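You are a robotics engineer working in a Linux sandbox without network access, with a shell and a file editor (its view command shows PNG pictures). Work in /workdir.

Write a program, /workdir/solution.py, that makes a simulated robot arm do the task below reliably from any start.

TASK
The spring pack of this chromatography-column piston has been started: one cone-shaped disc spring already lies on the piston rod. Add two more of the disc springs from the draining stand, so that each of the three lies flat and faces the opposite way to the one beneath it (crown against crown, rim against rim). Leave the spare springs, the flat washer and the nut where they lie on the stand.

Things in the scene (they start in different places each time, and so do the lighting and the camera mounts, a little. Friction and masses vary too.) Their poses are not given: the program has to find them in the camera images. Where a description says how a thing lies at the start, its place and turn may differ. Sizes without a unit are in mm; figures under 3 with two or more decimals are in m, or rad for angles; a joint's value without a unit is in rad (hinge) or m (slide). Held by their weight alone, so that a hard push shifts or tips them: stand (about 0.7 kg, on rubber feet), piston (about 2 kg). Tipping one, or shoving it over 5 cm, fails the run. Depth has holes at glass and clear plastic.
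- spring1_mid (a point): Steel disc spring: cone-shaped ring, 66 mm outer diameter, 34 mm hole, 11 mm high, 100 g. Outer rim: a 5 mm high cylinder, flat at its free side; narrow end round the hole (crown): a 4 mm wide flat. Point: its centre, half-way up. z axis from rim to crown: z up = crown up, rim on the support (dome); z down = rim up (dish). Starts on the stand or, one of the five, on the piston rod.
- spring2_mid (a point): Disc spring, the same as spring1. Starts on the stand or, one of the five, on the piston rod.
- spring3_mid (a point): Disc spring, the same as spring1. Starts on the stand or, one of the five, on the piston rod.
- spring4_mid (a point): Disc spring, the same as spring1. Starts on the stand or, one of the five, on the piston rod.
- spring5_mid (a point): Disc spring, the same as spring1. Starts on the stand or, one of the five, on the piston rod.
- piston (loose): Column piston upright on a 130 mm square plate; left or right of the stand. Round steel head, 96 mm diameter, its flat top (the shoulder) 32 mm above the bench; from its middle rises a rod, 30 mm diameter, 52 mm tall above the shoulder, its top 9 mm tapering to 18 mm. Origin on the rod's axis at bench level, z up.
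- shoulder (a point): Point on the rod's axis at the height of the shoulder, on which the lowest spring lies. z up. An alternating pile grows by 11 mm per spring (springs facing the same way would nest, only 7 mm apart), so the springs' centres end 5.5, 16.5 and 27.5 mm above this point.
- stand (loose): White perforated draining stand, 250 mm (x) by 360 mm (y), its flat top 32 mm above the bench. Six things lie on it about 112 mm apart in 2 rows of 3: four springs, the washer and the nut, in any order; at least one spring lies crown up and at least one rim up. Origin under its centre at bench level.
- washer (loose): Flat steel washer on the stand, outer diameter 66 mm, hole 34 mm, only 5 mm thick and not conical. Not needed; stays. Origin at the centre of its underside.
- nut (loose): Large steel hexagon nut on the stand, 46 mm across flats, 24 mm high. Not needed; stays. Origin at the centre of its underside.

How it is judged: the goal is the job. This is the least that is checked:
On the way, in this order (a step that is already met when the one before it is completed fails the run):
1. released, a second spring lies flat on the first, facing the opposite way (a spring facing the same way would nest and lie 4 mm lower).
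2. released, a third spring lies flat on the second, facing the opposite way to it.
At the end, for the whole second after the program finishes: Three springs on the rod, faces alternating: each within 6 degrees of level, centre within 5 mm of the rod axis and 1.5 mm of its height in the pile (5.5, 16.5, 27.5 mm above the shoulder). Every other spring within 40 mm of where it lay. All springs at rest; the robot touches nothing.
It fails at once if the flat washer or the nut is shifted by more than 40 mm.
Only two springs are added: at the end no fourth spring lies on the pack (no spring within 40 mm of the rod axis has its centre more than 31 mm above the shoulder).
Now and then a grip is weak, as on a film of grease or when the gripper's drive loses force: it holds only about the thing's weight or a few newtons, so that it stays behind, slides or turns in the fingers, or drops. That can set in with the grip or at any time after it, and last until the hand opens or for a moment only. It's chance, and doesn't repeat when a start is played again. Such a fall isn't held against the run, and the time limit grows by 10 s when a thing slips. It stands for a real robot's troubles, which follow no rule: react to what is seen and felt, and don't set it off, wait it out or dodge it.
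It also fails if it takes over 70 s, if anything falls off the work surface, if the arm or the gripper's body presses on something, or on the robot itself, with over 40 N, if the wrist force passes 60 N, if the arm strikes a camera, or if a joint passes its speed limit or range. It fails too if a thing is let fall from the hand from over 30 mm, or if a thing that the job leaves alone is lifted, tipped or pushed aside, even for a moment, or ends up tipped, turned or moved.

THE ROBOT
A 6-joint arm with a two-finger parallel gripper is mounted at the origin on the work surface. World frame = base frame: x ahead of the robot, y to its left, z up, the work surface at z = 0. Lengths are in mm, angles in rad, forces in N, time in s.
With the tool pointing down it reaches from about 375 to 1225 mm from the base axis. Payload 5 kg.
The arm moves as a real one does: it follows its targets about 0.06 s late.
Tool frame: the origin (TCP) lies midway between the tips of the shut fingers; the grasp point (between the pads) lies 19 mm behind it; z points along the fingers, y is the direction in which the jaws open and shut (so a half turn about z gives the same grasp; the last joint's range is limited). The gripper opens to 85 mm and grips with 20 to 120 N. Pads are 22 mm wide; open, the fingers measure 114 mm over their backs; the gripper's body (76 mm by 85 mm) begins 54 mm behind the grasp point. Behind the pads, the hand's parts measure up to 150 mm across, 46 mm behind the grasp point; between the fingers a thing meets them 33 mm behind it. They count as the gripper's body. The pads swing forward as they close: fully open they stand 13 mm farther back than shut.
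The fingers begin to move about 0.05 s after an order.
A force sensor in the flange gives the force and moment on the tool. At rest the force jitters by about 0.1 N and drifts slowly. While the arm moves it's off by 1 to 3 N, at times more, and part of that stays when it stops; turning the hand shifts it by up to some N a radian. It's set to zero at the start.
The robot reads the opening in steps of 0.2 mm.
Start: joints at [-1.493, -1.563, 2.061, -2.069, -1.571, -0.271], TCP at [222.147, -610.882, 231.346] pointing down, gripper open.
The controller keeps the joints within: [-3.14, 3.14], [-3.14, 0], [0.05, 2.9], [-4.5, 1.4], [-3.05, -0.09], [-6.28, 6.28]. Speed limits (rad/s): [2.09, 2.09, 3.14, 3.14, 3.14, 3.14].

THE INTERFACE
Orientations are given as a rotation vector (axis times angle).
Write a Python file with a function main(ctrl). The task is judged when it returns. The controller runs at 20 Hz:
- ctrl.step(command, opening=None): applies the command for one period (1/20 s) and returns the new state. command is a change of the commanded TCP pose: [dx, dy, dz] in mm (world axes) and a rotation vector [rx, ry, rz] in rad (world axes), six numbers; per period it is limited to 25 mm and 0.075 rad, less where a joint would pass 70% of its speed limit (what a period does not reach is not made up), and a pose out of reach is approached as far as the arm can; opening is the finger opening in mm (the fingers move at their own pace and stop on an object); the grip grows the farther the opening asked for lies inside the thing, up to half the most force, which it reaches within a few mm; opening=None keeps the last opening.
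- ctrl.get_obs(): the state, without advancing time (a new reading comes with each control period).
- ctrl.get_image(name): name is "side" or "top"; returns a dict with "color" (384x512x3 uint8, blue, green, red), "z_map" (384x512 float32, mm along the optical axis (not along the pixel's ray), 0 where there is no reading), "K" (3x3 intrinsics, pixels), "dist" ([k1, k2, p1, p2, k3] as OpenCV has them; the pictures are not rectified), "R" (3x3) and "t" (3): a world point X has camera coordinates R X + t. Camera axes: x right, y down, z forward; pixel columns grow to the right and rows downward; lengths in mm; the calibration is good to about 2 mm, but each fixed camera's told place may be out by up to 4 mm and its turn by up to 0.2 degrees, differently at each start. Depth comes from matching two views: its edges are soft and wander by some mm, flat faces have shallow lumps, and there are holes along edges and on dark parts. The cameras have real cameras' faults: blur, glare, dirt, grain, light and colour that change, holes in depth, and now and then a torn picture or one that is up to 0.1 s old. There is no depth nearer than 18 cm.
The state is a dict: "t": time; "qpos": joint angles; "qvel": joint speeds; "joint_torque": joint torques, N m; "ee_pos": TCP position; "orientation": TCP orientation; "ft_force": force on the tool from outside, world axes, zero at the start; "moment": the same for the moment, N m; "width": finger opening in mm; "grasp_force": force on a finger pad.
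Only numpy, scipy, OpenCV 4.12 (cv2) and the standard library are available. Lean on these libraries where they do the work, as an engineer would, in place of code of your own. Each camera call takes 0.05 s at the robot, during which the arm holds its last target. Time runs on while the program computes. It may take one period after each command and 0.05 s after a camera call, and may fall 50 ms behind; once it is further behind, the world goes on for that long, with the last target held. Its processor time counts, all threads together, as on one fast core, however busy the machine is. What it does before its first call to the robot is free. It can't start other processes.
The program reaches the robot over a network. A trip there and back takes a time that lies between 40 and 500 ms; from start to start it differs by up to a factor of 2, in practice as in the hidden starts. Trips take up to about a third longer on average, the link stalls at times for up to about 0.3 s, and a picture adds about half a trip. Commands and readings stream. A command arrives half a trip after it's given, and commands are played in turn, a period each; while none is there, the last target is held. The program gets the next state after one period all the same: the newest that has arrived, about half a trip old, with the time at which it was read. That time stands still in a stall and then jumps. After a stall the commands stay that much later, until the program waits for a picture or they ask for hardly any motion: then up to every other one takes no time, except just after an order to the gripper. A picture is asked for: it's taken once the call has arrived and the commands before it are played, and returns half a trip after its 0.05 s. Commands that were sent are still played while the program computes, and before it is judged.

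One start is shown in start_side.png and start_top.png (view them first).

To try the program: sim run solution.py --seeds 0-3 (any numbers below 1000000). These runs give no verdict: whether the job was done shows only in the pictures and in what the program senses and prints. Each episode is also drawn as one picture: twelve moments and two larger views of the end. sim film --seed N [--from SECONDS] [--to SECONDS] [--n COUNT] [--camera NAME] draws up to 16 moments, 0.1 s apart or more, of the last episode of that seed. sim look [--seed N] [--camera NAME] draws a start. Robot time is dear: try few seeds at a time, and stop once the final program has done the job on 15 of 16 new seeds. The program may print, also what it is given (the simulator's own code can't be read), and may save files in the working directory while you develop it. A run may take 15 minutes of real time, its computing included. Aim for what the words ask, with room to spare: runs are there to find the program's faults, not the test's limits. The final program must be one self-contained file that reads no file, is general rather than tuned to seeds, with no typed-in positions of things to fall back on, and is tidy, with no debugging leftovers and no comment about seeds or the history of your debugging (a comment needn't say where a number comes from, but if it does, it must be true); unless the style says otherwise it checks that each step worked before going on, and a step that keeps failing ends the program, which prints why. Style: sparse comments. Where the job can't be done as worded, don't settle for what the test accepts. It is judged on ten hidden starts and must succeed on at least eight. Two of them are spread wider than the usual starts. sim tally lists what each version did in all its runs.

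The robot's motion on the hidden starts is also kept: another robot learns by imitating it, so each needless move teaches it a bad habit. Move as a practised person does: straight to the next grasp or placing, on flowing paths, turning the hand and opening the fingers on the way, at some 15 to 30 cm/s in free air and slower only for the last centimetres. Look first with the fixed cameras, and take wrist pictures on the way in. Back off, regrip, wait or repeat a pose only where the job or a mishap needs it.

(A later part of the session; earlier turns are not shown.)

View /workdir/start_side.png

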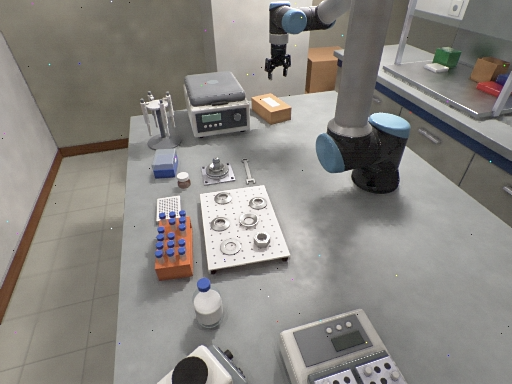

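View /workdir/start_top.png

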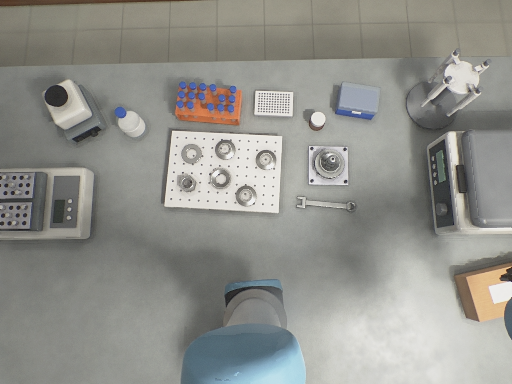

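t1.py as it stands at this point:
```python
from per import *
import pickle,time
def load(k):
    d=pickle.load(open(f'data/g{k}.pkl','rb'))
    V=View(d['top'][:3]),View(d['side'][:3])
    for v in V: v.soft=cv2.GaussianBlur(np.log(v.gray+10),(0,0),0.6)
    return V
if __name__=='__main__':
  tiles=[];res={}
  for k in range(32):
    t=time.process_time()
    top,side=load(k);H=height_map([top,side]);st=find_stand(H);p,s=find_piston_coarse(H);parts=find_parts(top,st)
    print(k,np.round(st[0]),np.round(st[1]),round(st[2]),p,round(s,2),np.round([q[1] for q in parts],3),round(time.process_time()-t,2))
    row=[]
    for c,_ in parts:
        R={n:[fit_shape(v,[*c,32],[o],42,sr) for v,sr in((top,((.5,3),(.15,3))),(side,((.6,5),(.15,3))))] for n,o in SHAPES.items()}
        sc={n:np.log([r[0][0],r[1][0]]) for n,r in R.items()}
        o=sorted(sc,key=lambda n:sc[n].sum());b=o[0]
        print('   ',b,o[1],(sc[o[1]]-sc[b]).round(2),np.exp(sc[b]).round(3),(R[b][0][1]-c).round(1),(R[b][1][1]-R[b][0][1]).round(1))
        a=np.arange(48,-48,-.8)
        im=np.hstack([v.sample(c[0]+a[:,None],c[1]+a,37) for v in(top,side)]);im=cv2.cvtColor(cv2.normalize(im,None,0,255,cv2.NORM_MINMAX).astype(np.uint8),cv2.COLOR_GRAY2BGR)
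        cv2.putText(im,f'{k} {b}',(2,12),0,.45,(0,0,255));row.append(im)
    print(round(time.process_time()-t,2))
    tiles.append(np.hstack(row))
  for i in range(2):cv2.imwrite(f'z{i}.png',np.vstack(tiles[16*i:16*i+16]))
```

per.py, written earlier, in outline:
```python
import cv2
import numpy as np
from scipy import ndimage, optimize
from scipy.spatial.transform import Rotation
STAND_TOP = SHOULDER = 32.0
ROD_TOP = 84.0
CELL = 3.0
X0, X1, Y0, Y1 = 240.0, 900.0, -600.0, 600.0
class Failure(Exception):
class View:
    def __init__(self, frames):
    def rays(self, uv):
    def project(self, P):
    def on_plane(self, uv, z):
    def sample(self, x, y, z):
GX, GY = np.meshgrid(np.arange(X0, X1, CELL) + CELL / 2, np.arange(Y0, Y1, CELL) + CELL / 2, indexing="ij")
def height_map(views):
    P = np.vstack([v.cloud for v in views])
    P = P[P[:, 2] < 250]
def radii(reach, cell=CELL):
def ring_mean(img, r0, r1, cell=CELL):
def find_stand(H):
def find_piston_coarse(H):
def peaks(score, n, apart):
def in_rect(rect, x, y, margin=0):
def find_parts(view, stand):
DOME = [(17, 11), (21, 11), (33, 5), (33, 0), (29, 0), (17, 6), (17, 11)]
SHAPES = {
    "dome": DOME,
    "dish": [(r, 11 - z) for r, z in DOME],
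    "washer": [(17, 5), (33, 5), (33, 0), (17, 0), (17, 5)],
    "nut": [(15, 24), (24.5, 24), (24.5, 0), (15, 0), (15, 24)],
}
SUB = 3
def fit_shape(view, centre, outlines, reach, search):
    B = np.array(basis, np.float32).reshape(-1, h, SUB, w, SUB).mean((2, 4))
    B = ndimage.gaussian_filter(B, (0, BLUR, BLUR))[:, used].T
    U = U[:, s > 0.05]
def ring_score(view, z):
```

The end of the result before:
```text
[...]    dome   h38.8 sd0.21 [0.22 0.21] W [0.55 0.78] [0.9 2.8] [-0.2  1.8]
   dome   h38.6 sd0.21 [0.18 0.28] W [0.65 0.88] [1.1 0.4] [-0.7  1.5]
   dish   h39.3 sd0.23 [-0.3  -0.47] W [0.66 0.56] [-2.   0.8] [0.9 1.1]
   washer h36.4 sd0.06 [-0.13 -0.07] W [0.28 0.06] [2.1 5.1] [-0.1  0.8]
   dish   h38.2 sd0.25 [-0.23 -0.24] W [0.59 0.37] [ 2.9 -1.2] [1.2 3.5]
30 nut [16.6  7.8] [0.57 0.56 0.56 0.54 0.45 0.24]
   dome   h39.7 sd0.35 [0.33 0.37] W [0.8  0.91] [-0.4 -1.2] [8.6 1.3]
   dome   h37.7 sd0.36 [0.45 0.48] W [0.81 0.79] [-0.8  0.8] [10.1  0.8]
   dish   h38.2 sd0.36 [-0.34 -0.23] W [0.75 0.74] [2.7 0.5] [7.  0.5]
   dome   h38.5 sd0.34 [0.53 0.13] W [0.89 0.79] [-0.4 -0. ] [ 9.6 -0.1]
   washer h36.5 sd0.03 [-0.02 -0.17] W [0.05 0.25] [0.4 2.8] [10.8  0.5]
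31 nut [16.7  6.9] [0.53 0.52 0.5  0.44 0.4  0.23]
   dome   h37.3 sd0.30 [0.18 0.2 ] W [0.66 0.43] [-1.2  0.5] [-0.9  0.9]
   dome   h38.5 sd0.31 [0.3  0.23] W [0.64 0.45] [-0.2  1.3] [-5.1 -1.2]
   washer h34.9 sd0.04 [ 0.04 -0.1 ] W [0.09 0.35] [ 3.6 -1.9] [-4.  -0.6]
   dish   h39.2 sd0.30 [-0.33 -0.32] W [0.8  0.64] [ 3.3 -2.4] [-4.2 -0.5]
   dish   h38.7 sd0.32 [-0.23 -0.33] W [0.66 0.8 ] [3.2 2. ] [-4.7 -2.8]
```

```bash
cd /workdir; cat >> per.py <<'E'

def find_bolts(view, guess, z, half=52.0, reach=12):
    a = np.arange(-100, 101.0)
    g = np.log(view.sample(guess[0] + a[:, None], guess[1] + a, z).clip(0) + 10)
    spot = cv2.GaussianBlur(g, (0, 0), 6) - cv2.GaussianBlur(g, (0, 0), 2.5)
    def score(p):
        t = p[2] + np.arange(4).reshape(4, *[1] * np.ndim(p[2])) * np.pi / 2
        rad=half*2**.5
        return np.sqrt(ndimage.map_coordinates(spot, [100 + p[0] + rad * np.cos(t), 100 + p[1] + rad * np.sin(t)], order=1).clip(0)).mean(0)
    grid = np.mgrid[-reach:reach+1:1.5, -reach:reach+1:1.5, 0:np.pi / 2:0.025].reshape(3, -1)
    p = grid[:, np.argmax(score(grid))]
    pts=[]
    for t in p[2]+np.arange(4)*np.pi/2:
        q=100+p[:2]+half*2**.5*np.array([np.cos(t),np.sin(t)])
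        r=optimize.minimize(lambda x:-ndimage.map_coordinates(spot,x[:,None],order=3)[0],q,method='Nelder-Mead',options=dict(initial_simplex=[q,q+(1,0),q+(0,1)],xatol=.05))
        pts.append(r.x-100+guess)
    return np.array(pts),score(p),p
E
cat > t3.py <<'E'
from t1 import *
ROD=[(0,52),(9,52),(15,43),(15,0)]
HEAD=[(0,0),(48,0)]
tiles=[]
for k in range(32):
    top,side=load(k);H=height_map([top,side]);p,s=find_piston_coarse(H)
    b,s,pp=find_bolts(top,p,12);c=b.mean(0)
    b2,s2,pp2=find_bolts(side,c,12);c2=pp2[:2]+c
    a=np.arange(-6,6.1,.25);g=cv2.GaussianBlur(top.sample(c[0]+a[:,None],c[1]+a,84),(0,0),4);i=np.unravel_index(np.argmin(g[8:-8,8:-8]),(33,33));dot=a[np.array(i)+8]
    par=(c-top.eye[:2])/top.eye[2]
    sc={n:[fit_shape(v,[*cc,32],[SHAPES[n],ROD],42,sr) for v,cc,sr in((top,c,((.3,2),(.1,2))),(side,c2,((.3,3),(.1,2))))] for n in('dome','dish')}
    d=np.log([sc['dish'][i][0]/sc['dome'][i][0] for i in(0,1)]);w='dome' if d.sum()>0 else 'dish'
    an=np.linspace(0,6.28,60)[:,None];r=np.arange(15,40.)
    prof=np.median(np.log(top.sample(c[0]+r*np.cos(an),c[1]+r*np.sin(an),43)+10),0)
    print(k,w,d.round(2),'ring %.2f %.2f'%(prof[4]-prof[9],prof[16]-prof[12]),'c',(c-p).round(1),'s %.2f %.2f'%(s,s2),'side %.1f'%np.linalg.norm(b-np.roll(b,1,0),axis=1).mean(),'sd',(c2-c).round(1),'dot',dot,'dz %.1f'%(dot@par/(par@par)),'fit',(sc[w][0][1]-c).round(1),(sc[w][1][1]-c2).round(1))
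    a=np.arange(80,-80,-.7)
    im=np.hstack([v.sample(cc[0]+a[:,None],cc[1]+a,43) for v,cc in((top,c),(side,c2))]);im=cv2.cvtColor(cv2.normalize(im,None,0,255,cv2.NORM_MINMAX).astype(np.uint8),cv2.COLOR_GRAY2BGR)
    cv2.putText(im,f'{k} {w}',(2,12),0,.45,(0,0,255));tiles.append(im)
cv2.imwrite('z.png',np.vstack([np.hstack(tiles[i:i+4]) for i in range(0,32,4)]))
E
OMP_NUM_THREADS=1 python3 t3.py
```

View /workdir/z.png

```text
0 dish [-0.11 -0.21] ring -0.11 0.32 c [1.3 0.4] s 0.65 0.53 side 107.5 sd [-1.5  4.5] dot [0.5 0. ] dz 1.6 fit [-1.2  2.6] [1.3 4. ]
1 dome [0.18 0.25] ring 0.39 0.01 c [ 1.3 -0.3] s 0.67 0.58 side 107.8 sd [-1.5  4.5] dot [0.   0.75] dz 2.2 fit [1.  0.7] [2.2 0.7]
2 dish [-0.01 -0.25] ring -0.02 0.45 c [-1.   5.3] s 0.73 0.56 side 107.5 sd [6. 3.] dot [-0.5  0. ] dz -1.9 fit [ 1.3 -0.2] [-2.8 -3.6]
3 dish [-0.04 -0.14] ring -0.10 0.19 c [1.6 3.1] s 0.54 0.56 side 107.8 sd [4.5 1.5] dot [-0.75  0.5 ] dz -0.8 fit [-1.3  1. ] [-0.9  1.2]
4 dish [-0.17 -0.12] ring -0.16 0.11 c [-0.2  0.5] s 0.59 0.55 side 108.3 sd [3.  7.5] dot [-0.75  0.25] dz -3.0 fit [2.2 1.7] [-1.  3.]
5 dome [0.12 0.45] ring 0.10 -0.02 c [2.9 0.5] s 0.65 0.66 side 107.6 sd [1.5 1.5] dot [-0.25  1.25] dz 3.0 fit [-1.  -0.5] [-1.  -0.7]
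6 dome [0.05 0.22] ring 0.19 0.07 c [-2.9 -2.4] s 0.73 0.61 side 108.0 sd [6.  4.5] dot [1.5  0.25] dz 3.4 fit [ 1.  -0.2] [0.4 0.3]
7 dome [0.2  0.09] ring 0.16 0.02 c [0.9 1.6] s 0.67 0.59 side 107.7 sd [0.  4.5] dot [-0.75 -0.25] dz -1.7 fit [-0.3  1. ] [-1.3 -4.2]
8 dome [0.16 0.25] ring 0.07 0.03 c [-3.7  3.6] s 0.53 0.50 side 107.2 sd [ 7.5 -1.5] dot [ 0. -1.] dz 1.9 fit [-0.4  0.3] [-0.2 -3. ]
9 dish [-0.21 -0.2 ] ring -0.03 0.22 c [-0.3  1.1] s 0.70 0.63 side 107.6 sd [0. 3.] dot [ 0. -1.] dz 1.9 fit [ 0.4 -1.3] [-1.1 -1.2]
10 dish [-0.04 -0.14] ring -0.08 0.23 c [2.1 0.8] s 0.60 0.54 side 108.0 sd [0. 3.] dot [-0.25  0.75] dz 0.6 fit [1.4 2.3] [-3.1 -4.4]
11 dome [0.26 0.19] ring 0.34 0.07 c [ 1.3 -2.1] s 0.64 0.30 side 107.8 sd [ 3. 12.] dot [-0.75  0.  ] dz -2.5 fit [-1.   0.3] [-1.  -4.3]
12 dome [0.32 0.21] ring 0.15 -0.00 c [ 1.1 -0.3] s 0.69 0.69 side 107.5 sd [3. 3.] dot [ 0.5 -0.5] dz -0.1 fit [-0.3 -0.3] [-1.  -0.8]
13 dish [-0.2  -0.14] ring -0.03 0.35 c [-1.4  2.6] s 0.65 0.52 side 107.4 sd [ 4.5 -1.5] dot [1.   0.75] dz 3.6 fit [1.3 0.7] [-0.2  0.5]
14 dish [-0.1  -0.15] ring -0.06 0.29 c [1.8 4.3] s 0.60 0.62 side 108.0 sd [1.5 0. ] dot [-0.25  0.  ] dz -1.3 fit [ 0.6 -0.3] [2.  3.3]
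15 dome [0.2  0.67] ring 0.52 0.01 c [0.3 4.6] s 0.67 0.37 side 107.7 sd [-3.  10.5] dot [ 0.5  -0.25] dz 1.9 fit [0.3 0.3] [-0.7 -6.3]
16 dish [-0.1  -0.33] ring -0.05 0.27 c [-1.4 -1. ] s 0.62 0.59 side 108.0 sd [4.5 0. ] dot [-0.25 -0.25] dz -1.6 fit [ 1.5 -1.8] [-0.4 -2.1]
17 dish [-0.06 -0.17] ring -0.16 0.20 c [2.3 1.7] s 0.57 0.51 side 107.4 sd [1.5 4.5] dot [-0.5  -0.25] dz -2.0 fit [-1.9  0.2] [-1.1  0.8]
18 dome [0.12 0.17] ring 0.02 -0.03 c [0.5 0.8] s 0.68 0.43 side 107.2 sd [ 3.  -1.5] dot [-0.5  -0.25] dz -0.8 fit [-0.3  0.9] [1.  0.5]
19 dish [-0.19 -0.31] ring -0.05 0.48 c [-1.1  0.3] s 0.69 0.57 side 107.0 sd [ 1.5 -1.5] dot [-0.25  0.75] dz 0.9 fit [ 0.3 -0.3] [-0.3 -2.3]
20 dish [-0.06 -0.22] ring -0.12 0.21 c [2.7 0.1] s 0.62 0.62 side 107.8 sd [1.5 0. ] dot [-0.25  0.  ] dz -0.7 fit [-2.2 -2.6] [-1.6 -0.8]
21 dome [0.24 0.35] ring 0.65 0.06 c [-4.3  1.6] s 0.72 0.61 side 107.5 sd [1.5 3. ] dot [0.25 0.25] dz 1.1 fit [0.6 0.7] [1.1 0.5]
22 dome [0.2  0.06] ring 0.07 0.04 c [-2.8  1.2] s 0.60 0.47 side 107.9 sd [-1.5  6. ] dot [ 0.5  -0.25] dz 1.5 fit [-0.4 -0.2] [-1.5  1.2]
23 dome [0.23 0.39] ring 0.41 0.05 c [-4.2 -0.1] s 0.61 0.54 side 107.7 sd [4.5 6. ] dot [ 0.5 -0.5] dz 2.4 fit [ 0.7 -0.3] [-1.4 -4.8]
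24 dome [0.19 0.26] ring 0.32 -0.00 c [0.9 1.7] s 0.75 0.55 side 107.5 sd [ 4.5 -3. ] dot [0.25 0.25] dz 1.7 fit [0.3 1.3] [0.2 0.4]
25 dome [0.15 0.2 ] ring 0.44 0.01 c [-3.   2.8] s 0.72 0.46 side 106.8 sd [-1.5  1.5] dot [ 0.25 -0.25] dz 1.3 fit [ 1.3 -1. ] [-1.3 -5.5]
26 dome [-0.1   0.13] ring -0.03 0.31 c [-2.3  3.5] s 0.62 0.52 side 107.6 sd [9. 6.] dot [0. 0.] dz 0.0 fit [ 2.7 -2. ] [-2.1 -2.5]
27 dome [0.33 0.13] ring 0.23 -0.00 c [3.3 2.3] s 0.63 0.50 side 107.5 sd [-4.5  4.5] dot [1.   0.25] dz 3.8 fit [-0.3  0.6] [ 0.7 -3.4]
28 dome [ 0.17 -0.01] ring 0.24 -0.03 c [0.8 1.9] s 0.73 0.46 side 107.4 sd [1.5 6. ] dot [ 0.75 -1.25] dz 6.1 fit [ 1.3 -0.3] [-1.6 -5.6]
29 dome [0.09 0.25] ring -0.06 -0.05 c [-0.1  1.1] s 0.61 0.44 side 107.5 sd [0. 6.] dot [0.5 0.5] dz 1.0 fit [ 0.3 -0.6] [ 0.6 -0.9]
30 dish [-0.15  0.01] ring -0.11 0.36 c [-1.9  0.9] s 0.69 0.57 side 107.3 sd [10.5  1.5] dot [ 0.5  -0.75] dz 3.7 fit [1.9 1.2] [-0.2  0.8]
31 dome [0.11 0.25] ring 0.03 -0.02 c [ 1.5 -0.8] s 0.57 0.56 side 107.9 sd [-4.5  1.5] dot [0. 0.] dz 0.0 fit [-1.3  0.4] [ 0.6 -0.1]
```

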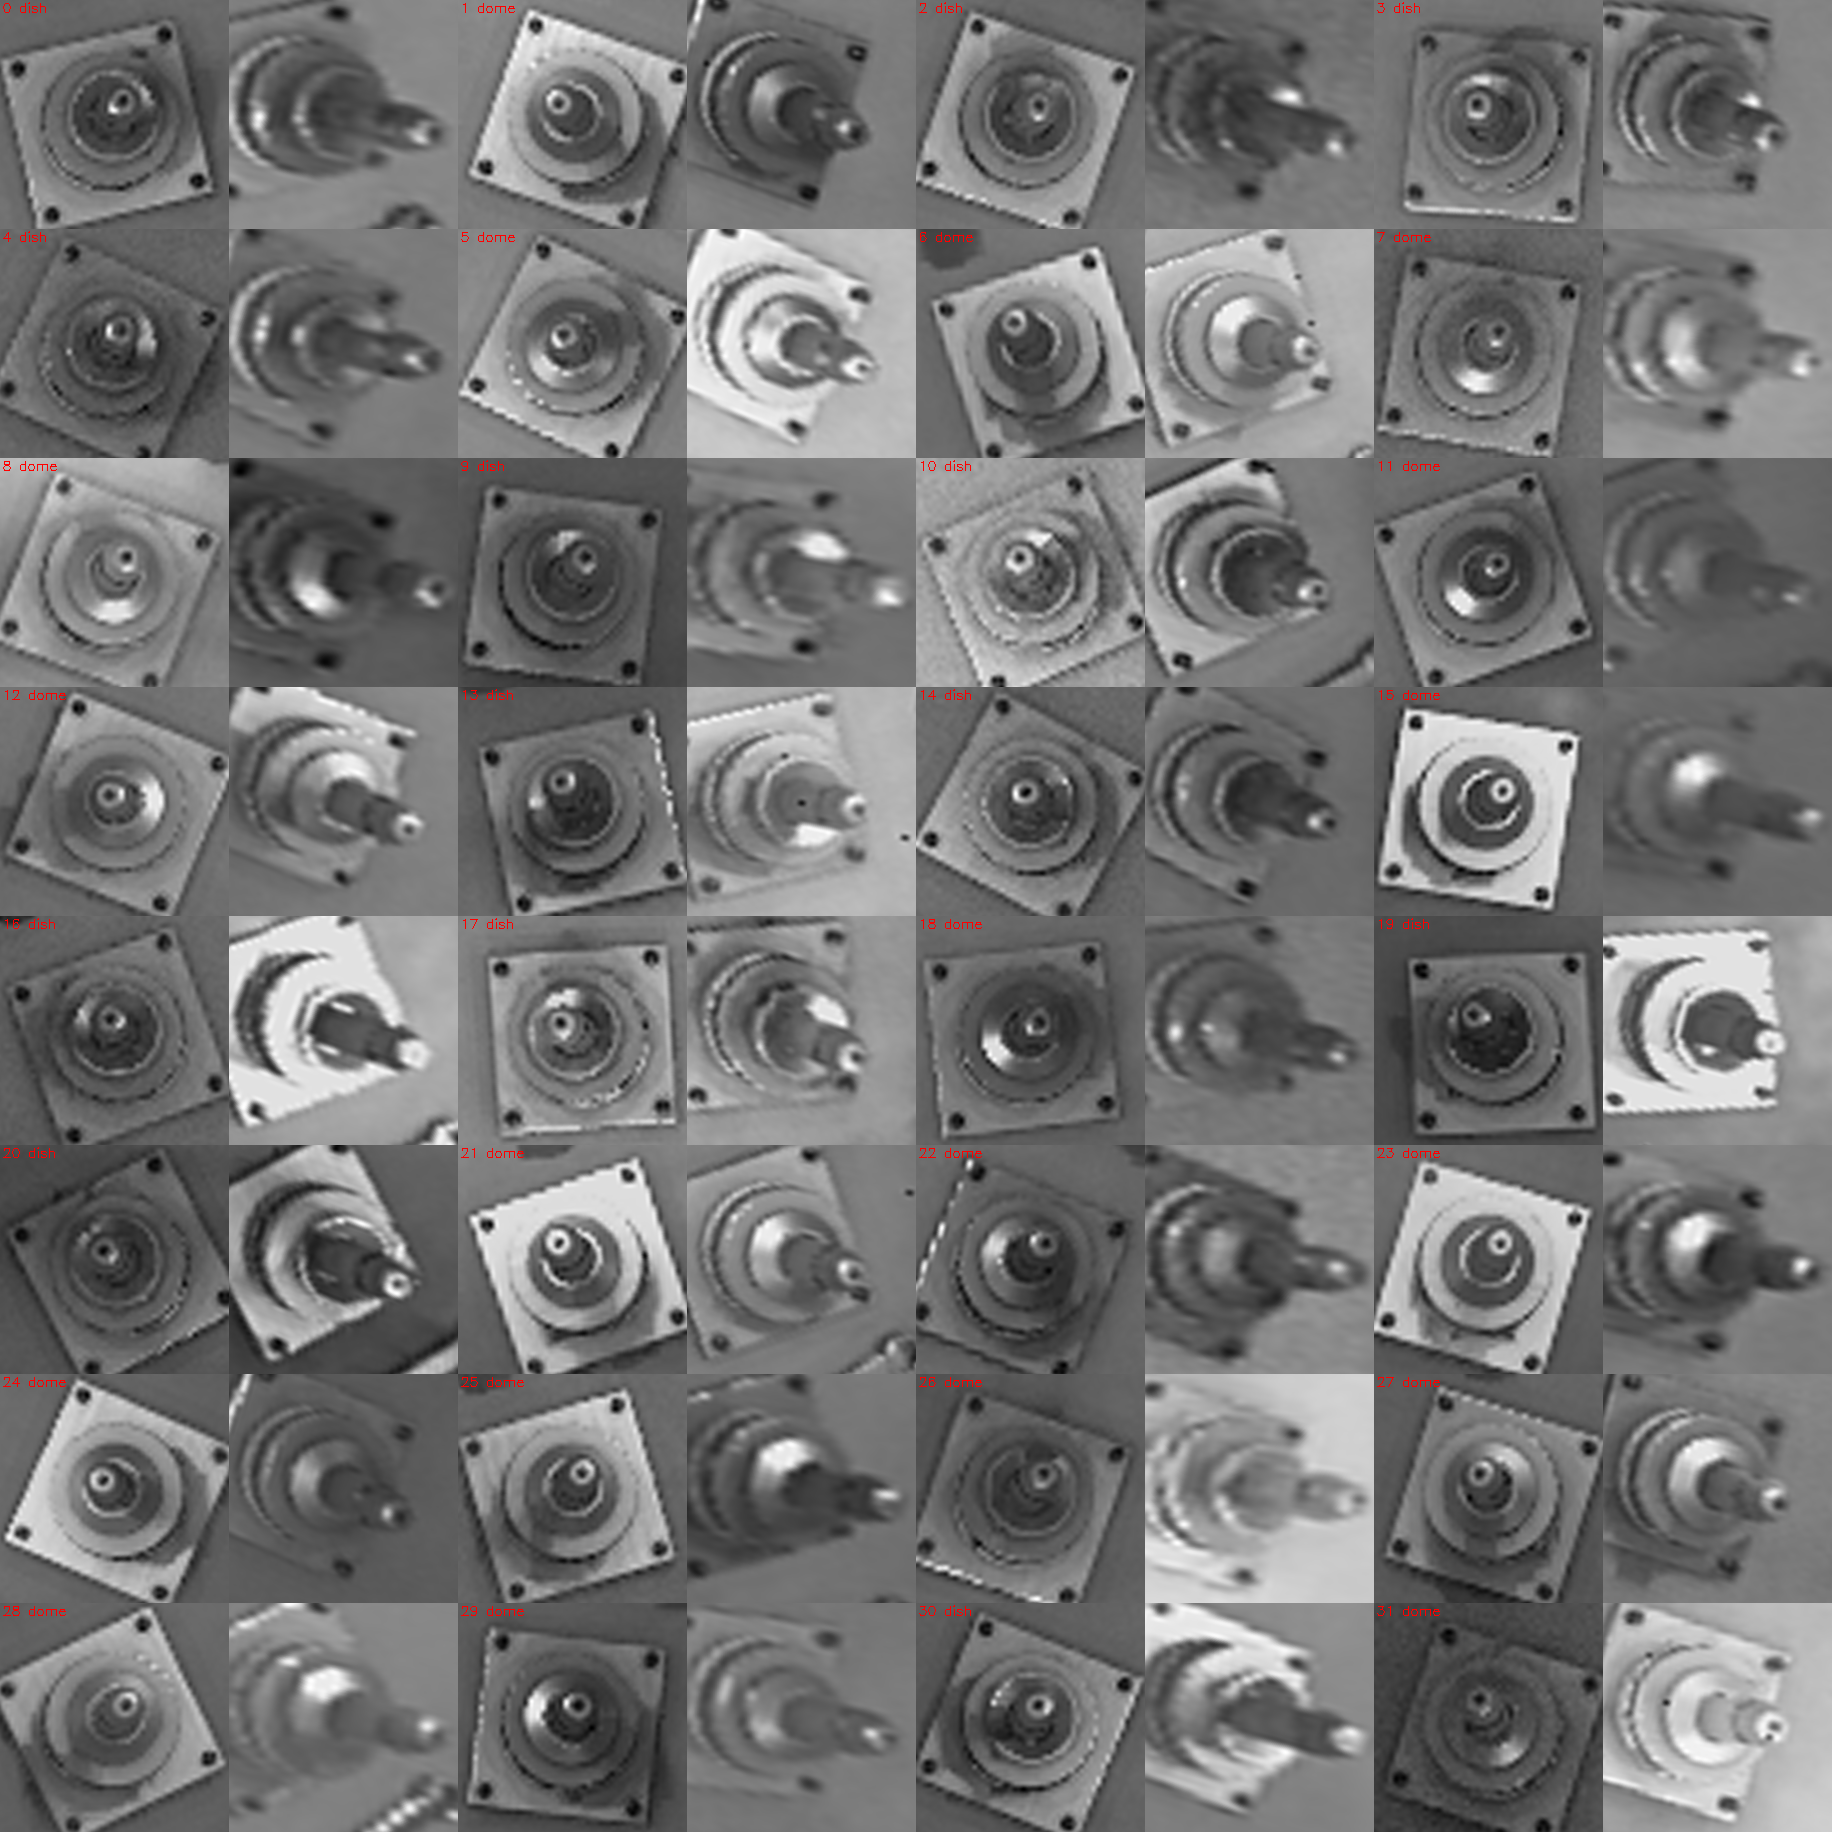

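```bash
cd /workdir; cat > t4.py <<'E'
from t1 import *
import per
ROD=[(0,52),(9,52),(15,43),(15,0)]
def prof(v,c,z):
    an=np.linspace(0,2*np.pi,48,endpoint=False)[:,None];r=np.arange(0,46.)
    return np.log(v.sample(c[0]+r*np.cos(an),c[1]+r*np.sin(an),z).clip(0)+10)
D=[]
for k in range(32):
    top,side=load(k);H=height_map([top,side]);p,s=find_piston_coarse(H);st=find_stand(H);nut,parts=find_parts(top,st,H)
    c=find_bolts(top,p,11,53.8)[0].mean(0)
    S=[]
    for q,s in parts[:5]:
        R={n:[fit_shape(v,[*q,32],[SHAPES[n]],42,sr) for v,sr in((top,((.5,3),(.12,3))),(side,((.6,5),(.15,3))))] for n in('dome','dish')}
        d=np.log([R['dish'][i][0]/R['dome'][i][0] for i in(0,1)]);b='dome' if d.sum()>-.08 else 'dish'
        S.append((prof(top,R[b][0][1],37)[:,22:29].mean(1).std(),b,R[b][0][1],R[b][1][1],d))
    S.sort(key=lambda x:x[0]);S=S[1:]
    off=np.median([x[3]-x[2] for x in S],0)
    D.append((top,side,c,off,S))
    for v in(top,side):v.cloud=None
pickle.dump(D,open('D.pkl','wb'))
rows=[]
for k,(top,side,c,off,S) in enumerate(D):
    for _,b,q,q2,d in S:
        P=prof(top,q,43);m=np.median(P,0);P0=np.median(prof(top,q,32),0)
        rows.append((b=='dome',*d,np.median(P[:,19]-P[:,24]),np.median(P[:,31]-P[:,27]),P0[2:11].mean()-P0[38:42].mean(),P0[44:].mean()-P0[37:39].mean(),k))
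rows=np.array(rows);np.set_printoptions(suppress=True,precision=2,linewidth=150)
for b in(1,0):print(np.percentile(rows[rows[:,0]==b][:,1:-1],[0,5,50,95,100],axis=0))
sc=rows[:,1]+rows[:,2]+rows[:,3]-rows[:,4]-rows[:,5]
print(np.sort(sc))
for k,(top,side,c,off,S) in enumerate(D):
    sc={n:[fit_shape(v,[*cc,32],[SHAPES[n],ROD],42,sr) for v,cc,sr in((top,c,((.25,2),(.1,1))),(side,c+off,((.3,3),(.1,2))))] for n in('dome','dish')}
    d=np.log([sc['dish'][i][0]/sc['dome'][i][0] for i in(0,1)]);P=prof(top,c,43)
    a,b=np.median(P[:,19]-P[:,24]),np.median(P[:,30:33].max(1)-P[:,26:28].mean(1))
    print(k,d,'%.2f %.2f  %.2f'%(a,b,d.sum()+a-2*b))
E
OMP_NUM_THREADS=1 python3 t4.py
cat > t5.py <<'E'
from t1 import *
import per
D=pickle.load(open('D.pkl','rb'))[:20]
def ev(f=4,hw=5,ro=33,ri=17):
    dome=[(ri,11),(ri+4,11),(ro,5),(ro,0),(ro-f,0),(ri,11-hw),(ri,11)];S={'dome':dome,'dish':[(r,11-z) for r,z in dome]}
    o={'dome':[],'dish':[]}
    for top,side,c,off,SS in D:
        for _,b,q,q2,d in SS:
            o[b].append([np.log(fit_shape(v,[*cc,32],[S[b]],42,((.15,3),))[0]) for v,cc in((top,q),(side,q2))])
    print(f,hw,ro,ri,per.BLUR,{b:np.mean(x,0).round(3) for b,x in o.items()})
ev()
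for f in(1,2,3,5):ev(f=f)
for hw in(2,3.5,7):ev(hw=hw)
for b in(.55,.65,.9):per.BLUR=b;ev()
E
OMP_NUM_THREADS=1 python3 t5.py
```

```text
[[-0.   -0.11  0.02 -0.05 -0.28 -0.  ]
 [ 0.06 -0.02  0.05 -0.03 -0.23  0.02]
 [ 0.26  0.18  0.23  0.01 -0.14  0.05]
 [ 0.48  0.47  0.68  0.07 -0.07  0.08]
 [ 0.68  0.61  0.88  0.08 -0.06  0.09]]
[[-0.51 -0.88 -0.04  0.01 -0.09  0.03]
 [-0.45 -0.7  -0.03  0.05 -0.05  0.06]
 [-0.3  -0.36  0.01  0.21 -0.    0.11]
 [-0.17 -0.05  0.04  0.64  0.04  0.15]
 [-0.08  0.02  0.05  0.84  0.05  0.19]]
[-1.89 -1.61 -1.55 -1.48 -1.3  -1.29 -1.19 -1.19 -1.18 -1.17 -1.16 -1.16 -1.11 -1.11 -1.06 -1.02 -0.98 -0.97 -0.96 -0.96 -0.95 -0.94 -0.93 -0.88
 -0.87 -0.87 -0.85 -0.85 -0.84 -0.84 -0.84 -0.83 -0.8  -0.8  -0.75 -0.75 -0.74 -0.72 -0.7  -0.7  -0.68 -0.67 -0.66 -0.62 -0.62 -0.58 -0.54 -0.53
 -0.46 -0.37  0.25  0.28  0.32  0.41  0.44  0.45  0.46  0.48  0.5   0.53  0.55  0.58  0.59  0.6   0.62  0.62  0.62  0.63  0.64  0.64  0.66  0.69
  0.7   0.7   0.72  0.72  0.74  0.74  0.74  0.75  0.76  0.77  0.78  0.78  0.78  0.8   0.81  0.81  0.81  0.82  0.82  0.85  0.86  0.9   0.9   0.9
  0.91  0.91  0.93  0.93  0.94  0.95  0.96  0.97  0.98  0.98  1.01  1.01  1.02  1.05  1.05  1.07  1.12  1.12  1.13  1.13  1.14  1.14  1.15  1.15
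  1.16  1.22  1.23  1.26  1.31  1.32  1.32  1.5 ]
0 [-0.12 -0.12] -0.11 0.34  -1.04
1 [0.16 0.23] 0.35 0.06  0.63
2 [-0.11 -0.2 ] -0.09 0.46  -1.30
3 [-0.04 -0.14] -0.10 0.25  -0.78
4 [-0.22 -0.  ] -0.20 0.09  -0.62
5 [0.17 0.44] 0.07 0.05  0.59
6 [0.08 0.24] 0.21 0.07  0.39
7 [0.25 0.04] 0.15 0.06  0.33
8 [0.19 0.29] 0.08 0.05  0.47
9 [-0.21 -0.11] -0.02 0.25  -0.84
10 [-0.05 -0.11] -0.10 0.14  -0.55
11 [0.28 0.16] 0.20 0.05  0.55
12 [0.35 0.11] 0.08 0.03  0.48
13 [-0.21 -0.21] -0.07 0.39  -1.26
14 [-0.15 -0.17] -0.08 0.28  -0.96
15 [0.19 0.82] 0.53 0.24  1.06
16 [-0.13 -0.32] -0.07 0.38  -1.28
17 [-0.11 -0.15] -0.13 0.24  -0.88
18 [0.2  0.14] 0.02 0.01  0.33
19 [-0.24 -0.32] -0.01 0.57  -1.71
20 [-0.07 -0.25] -0.17 0.25  -0.99
21 [0.25 0.33] 0.57 0.24  0.66
22 [0.21 0.18] -0.01 0.05  0.28
23 [0.22 0.52] 0.43 0.16  0.86
24 [0.19 0.2 ] 0.31 0.06  0.57
25 [0.15 0.21] 0.42 0.10  0.58
26 [-0.12  0.03] -0.07 0.25  -0.66
27 [0.3  0.17] 0.20 0.04  0.59
28 [0.15 0.21] 0.23 0.02  0.54
29 [0.15 0.15] -0.05 0.02  0.20
30 [-0.14 -0.08] -0.11 0.42  -1.17
31 [0.11 0.26] 0.02 0.05  0.29
4 5 33 17 0.75 {'dome': array([-3.144, -3.507], dtype=float32), 'dish': array([-3.146, -3.527], dtype=float32)}
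1 5 33 17 0.75 {'dome': array([-3.144, -3.507], dtype=float32), 'dish': array([-2.945, -3.447], dtype=float32)}
2 5 33 17 0.75 {'dome': array([-3.144, -3.507], dtype=float32), 'dish': array([-3.026, -3.492], dtype=float32)}
3 5 33 17 0.75 {'dome': array([-3.144, -3.507], dtype=float32), 'dish': array([-3.105, -3.523], dtype=float32)}
5 5 33 17 0.75 {'dome': array([-3.144, -3.507], dtype=float32), 'dish': array([-3.125, -3.5  ], dtype=float32)}
4 2 33 17 0.75 {'dome': array([-3.11 , -3.413], dtype=float32), 'dish': array([-3.116, -3.469], dtype=float32)}
4 3.5 33 17 0.75 {'dome': array([-3.131, -3.463], dtype=float32), 'dish': array([-3.138, -3.512], dtype=float32)}
4 7 33 17 0.75 {'dome': array([-3.15 , -3.542], dtype=float32), 'dish': array([-3.15 , -3.513], dtype=float32)}
4 5 33 17 0.55 {'dome': array([-3.112, -3.335], dtype=float32), 'dish': array([-3.086, -3.385], dtype=float32)}
4 5 33 17 0.65 {'dome': array([-3.139, -3.442], dtype=float32), 'dish': array([-3.127, -3.48 ], dtype=float32)}
4 5 33 17 0.9 {'dome': array([-3.131, -3.536], dtype=float32), 'dish': array([-3.151, -3.538], dtype=float32)}
```

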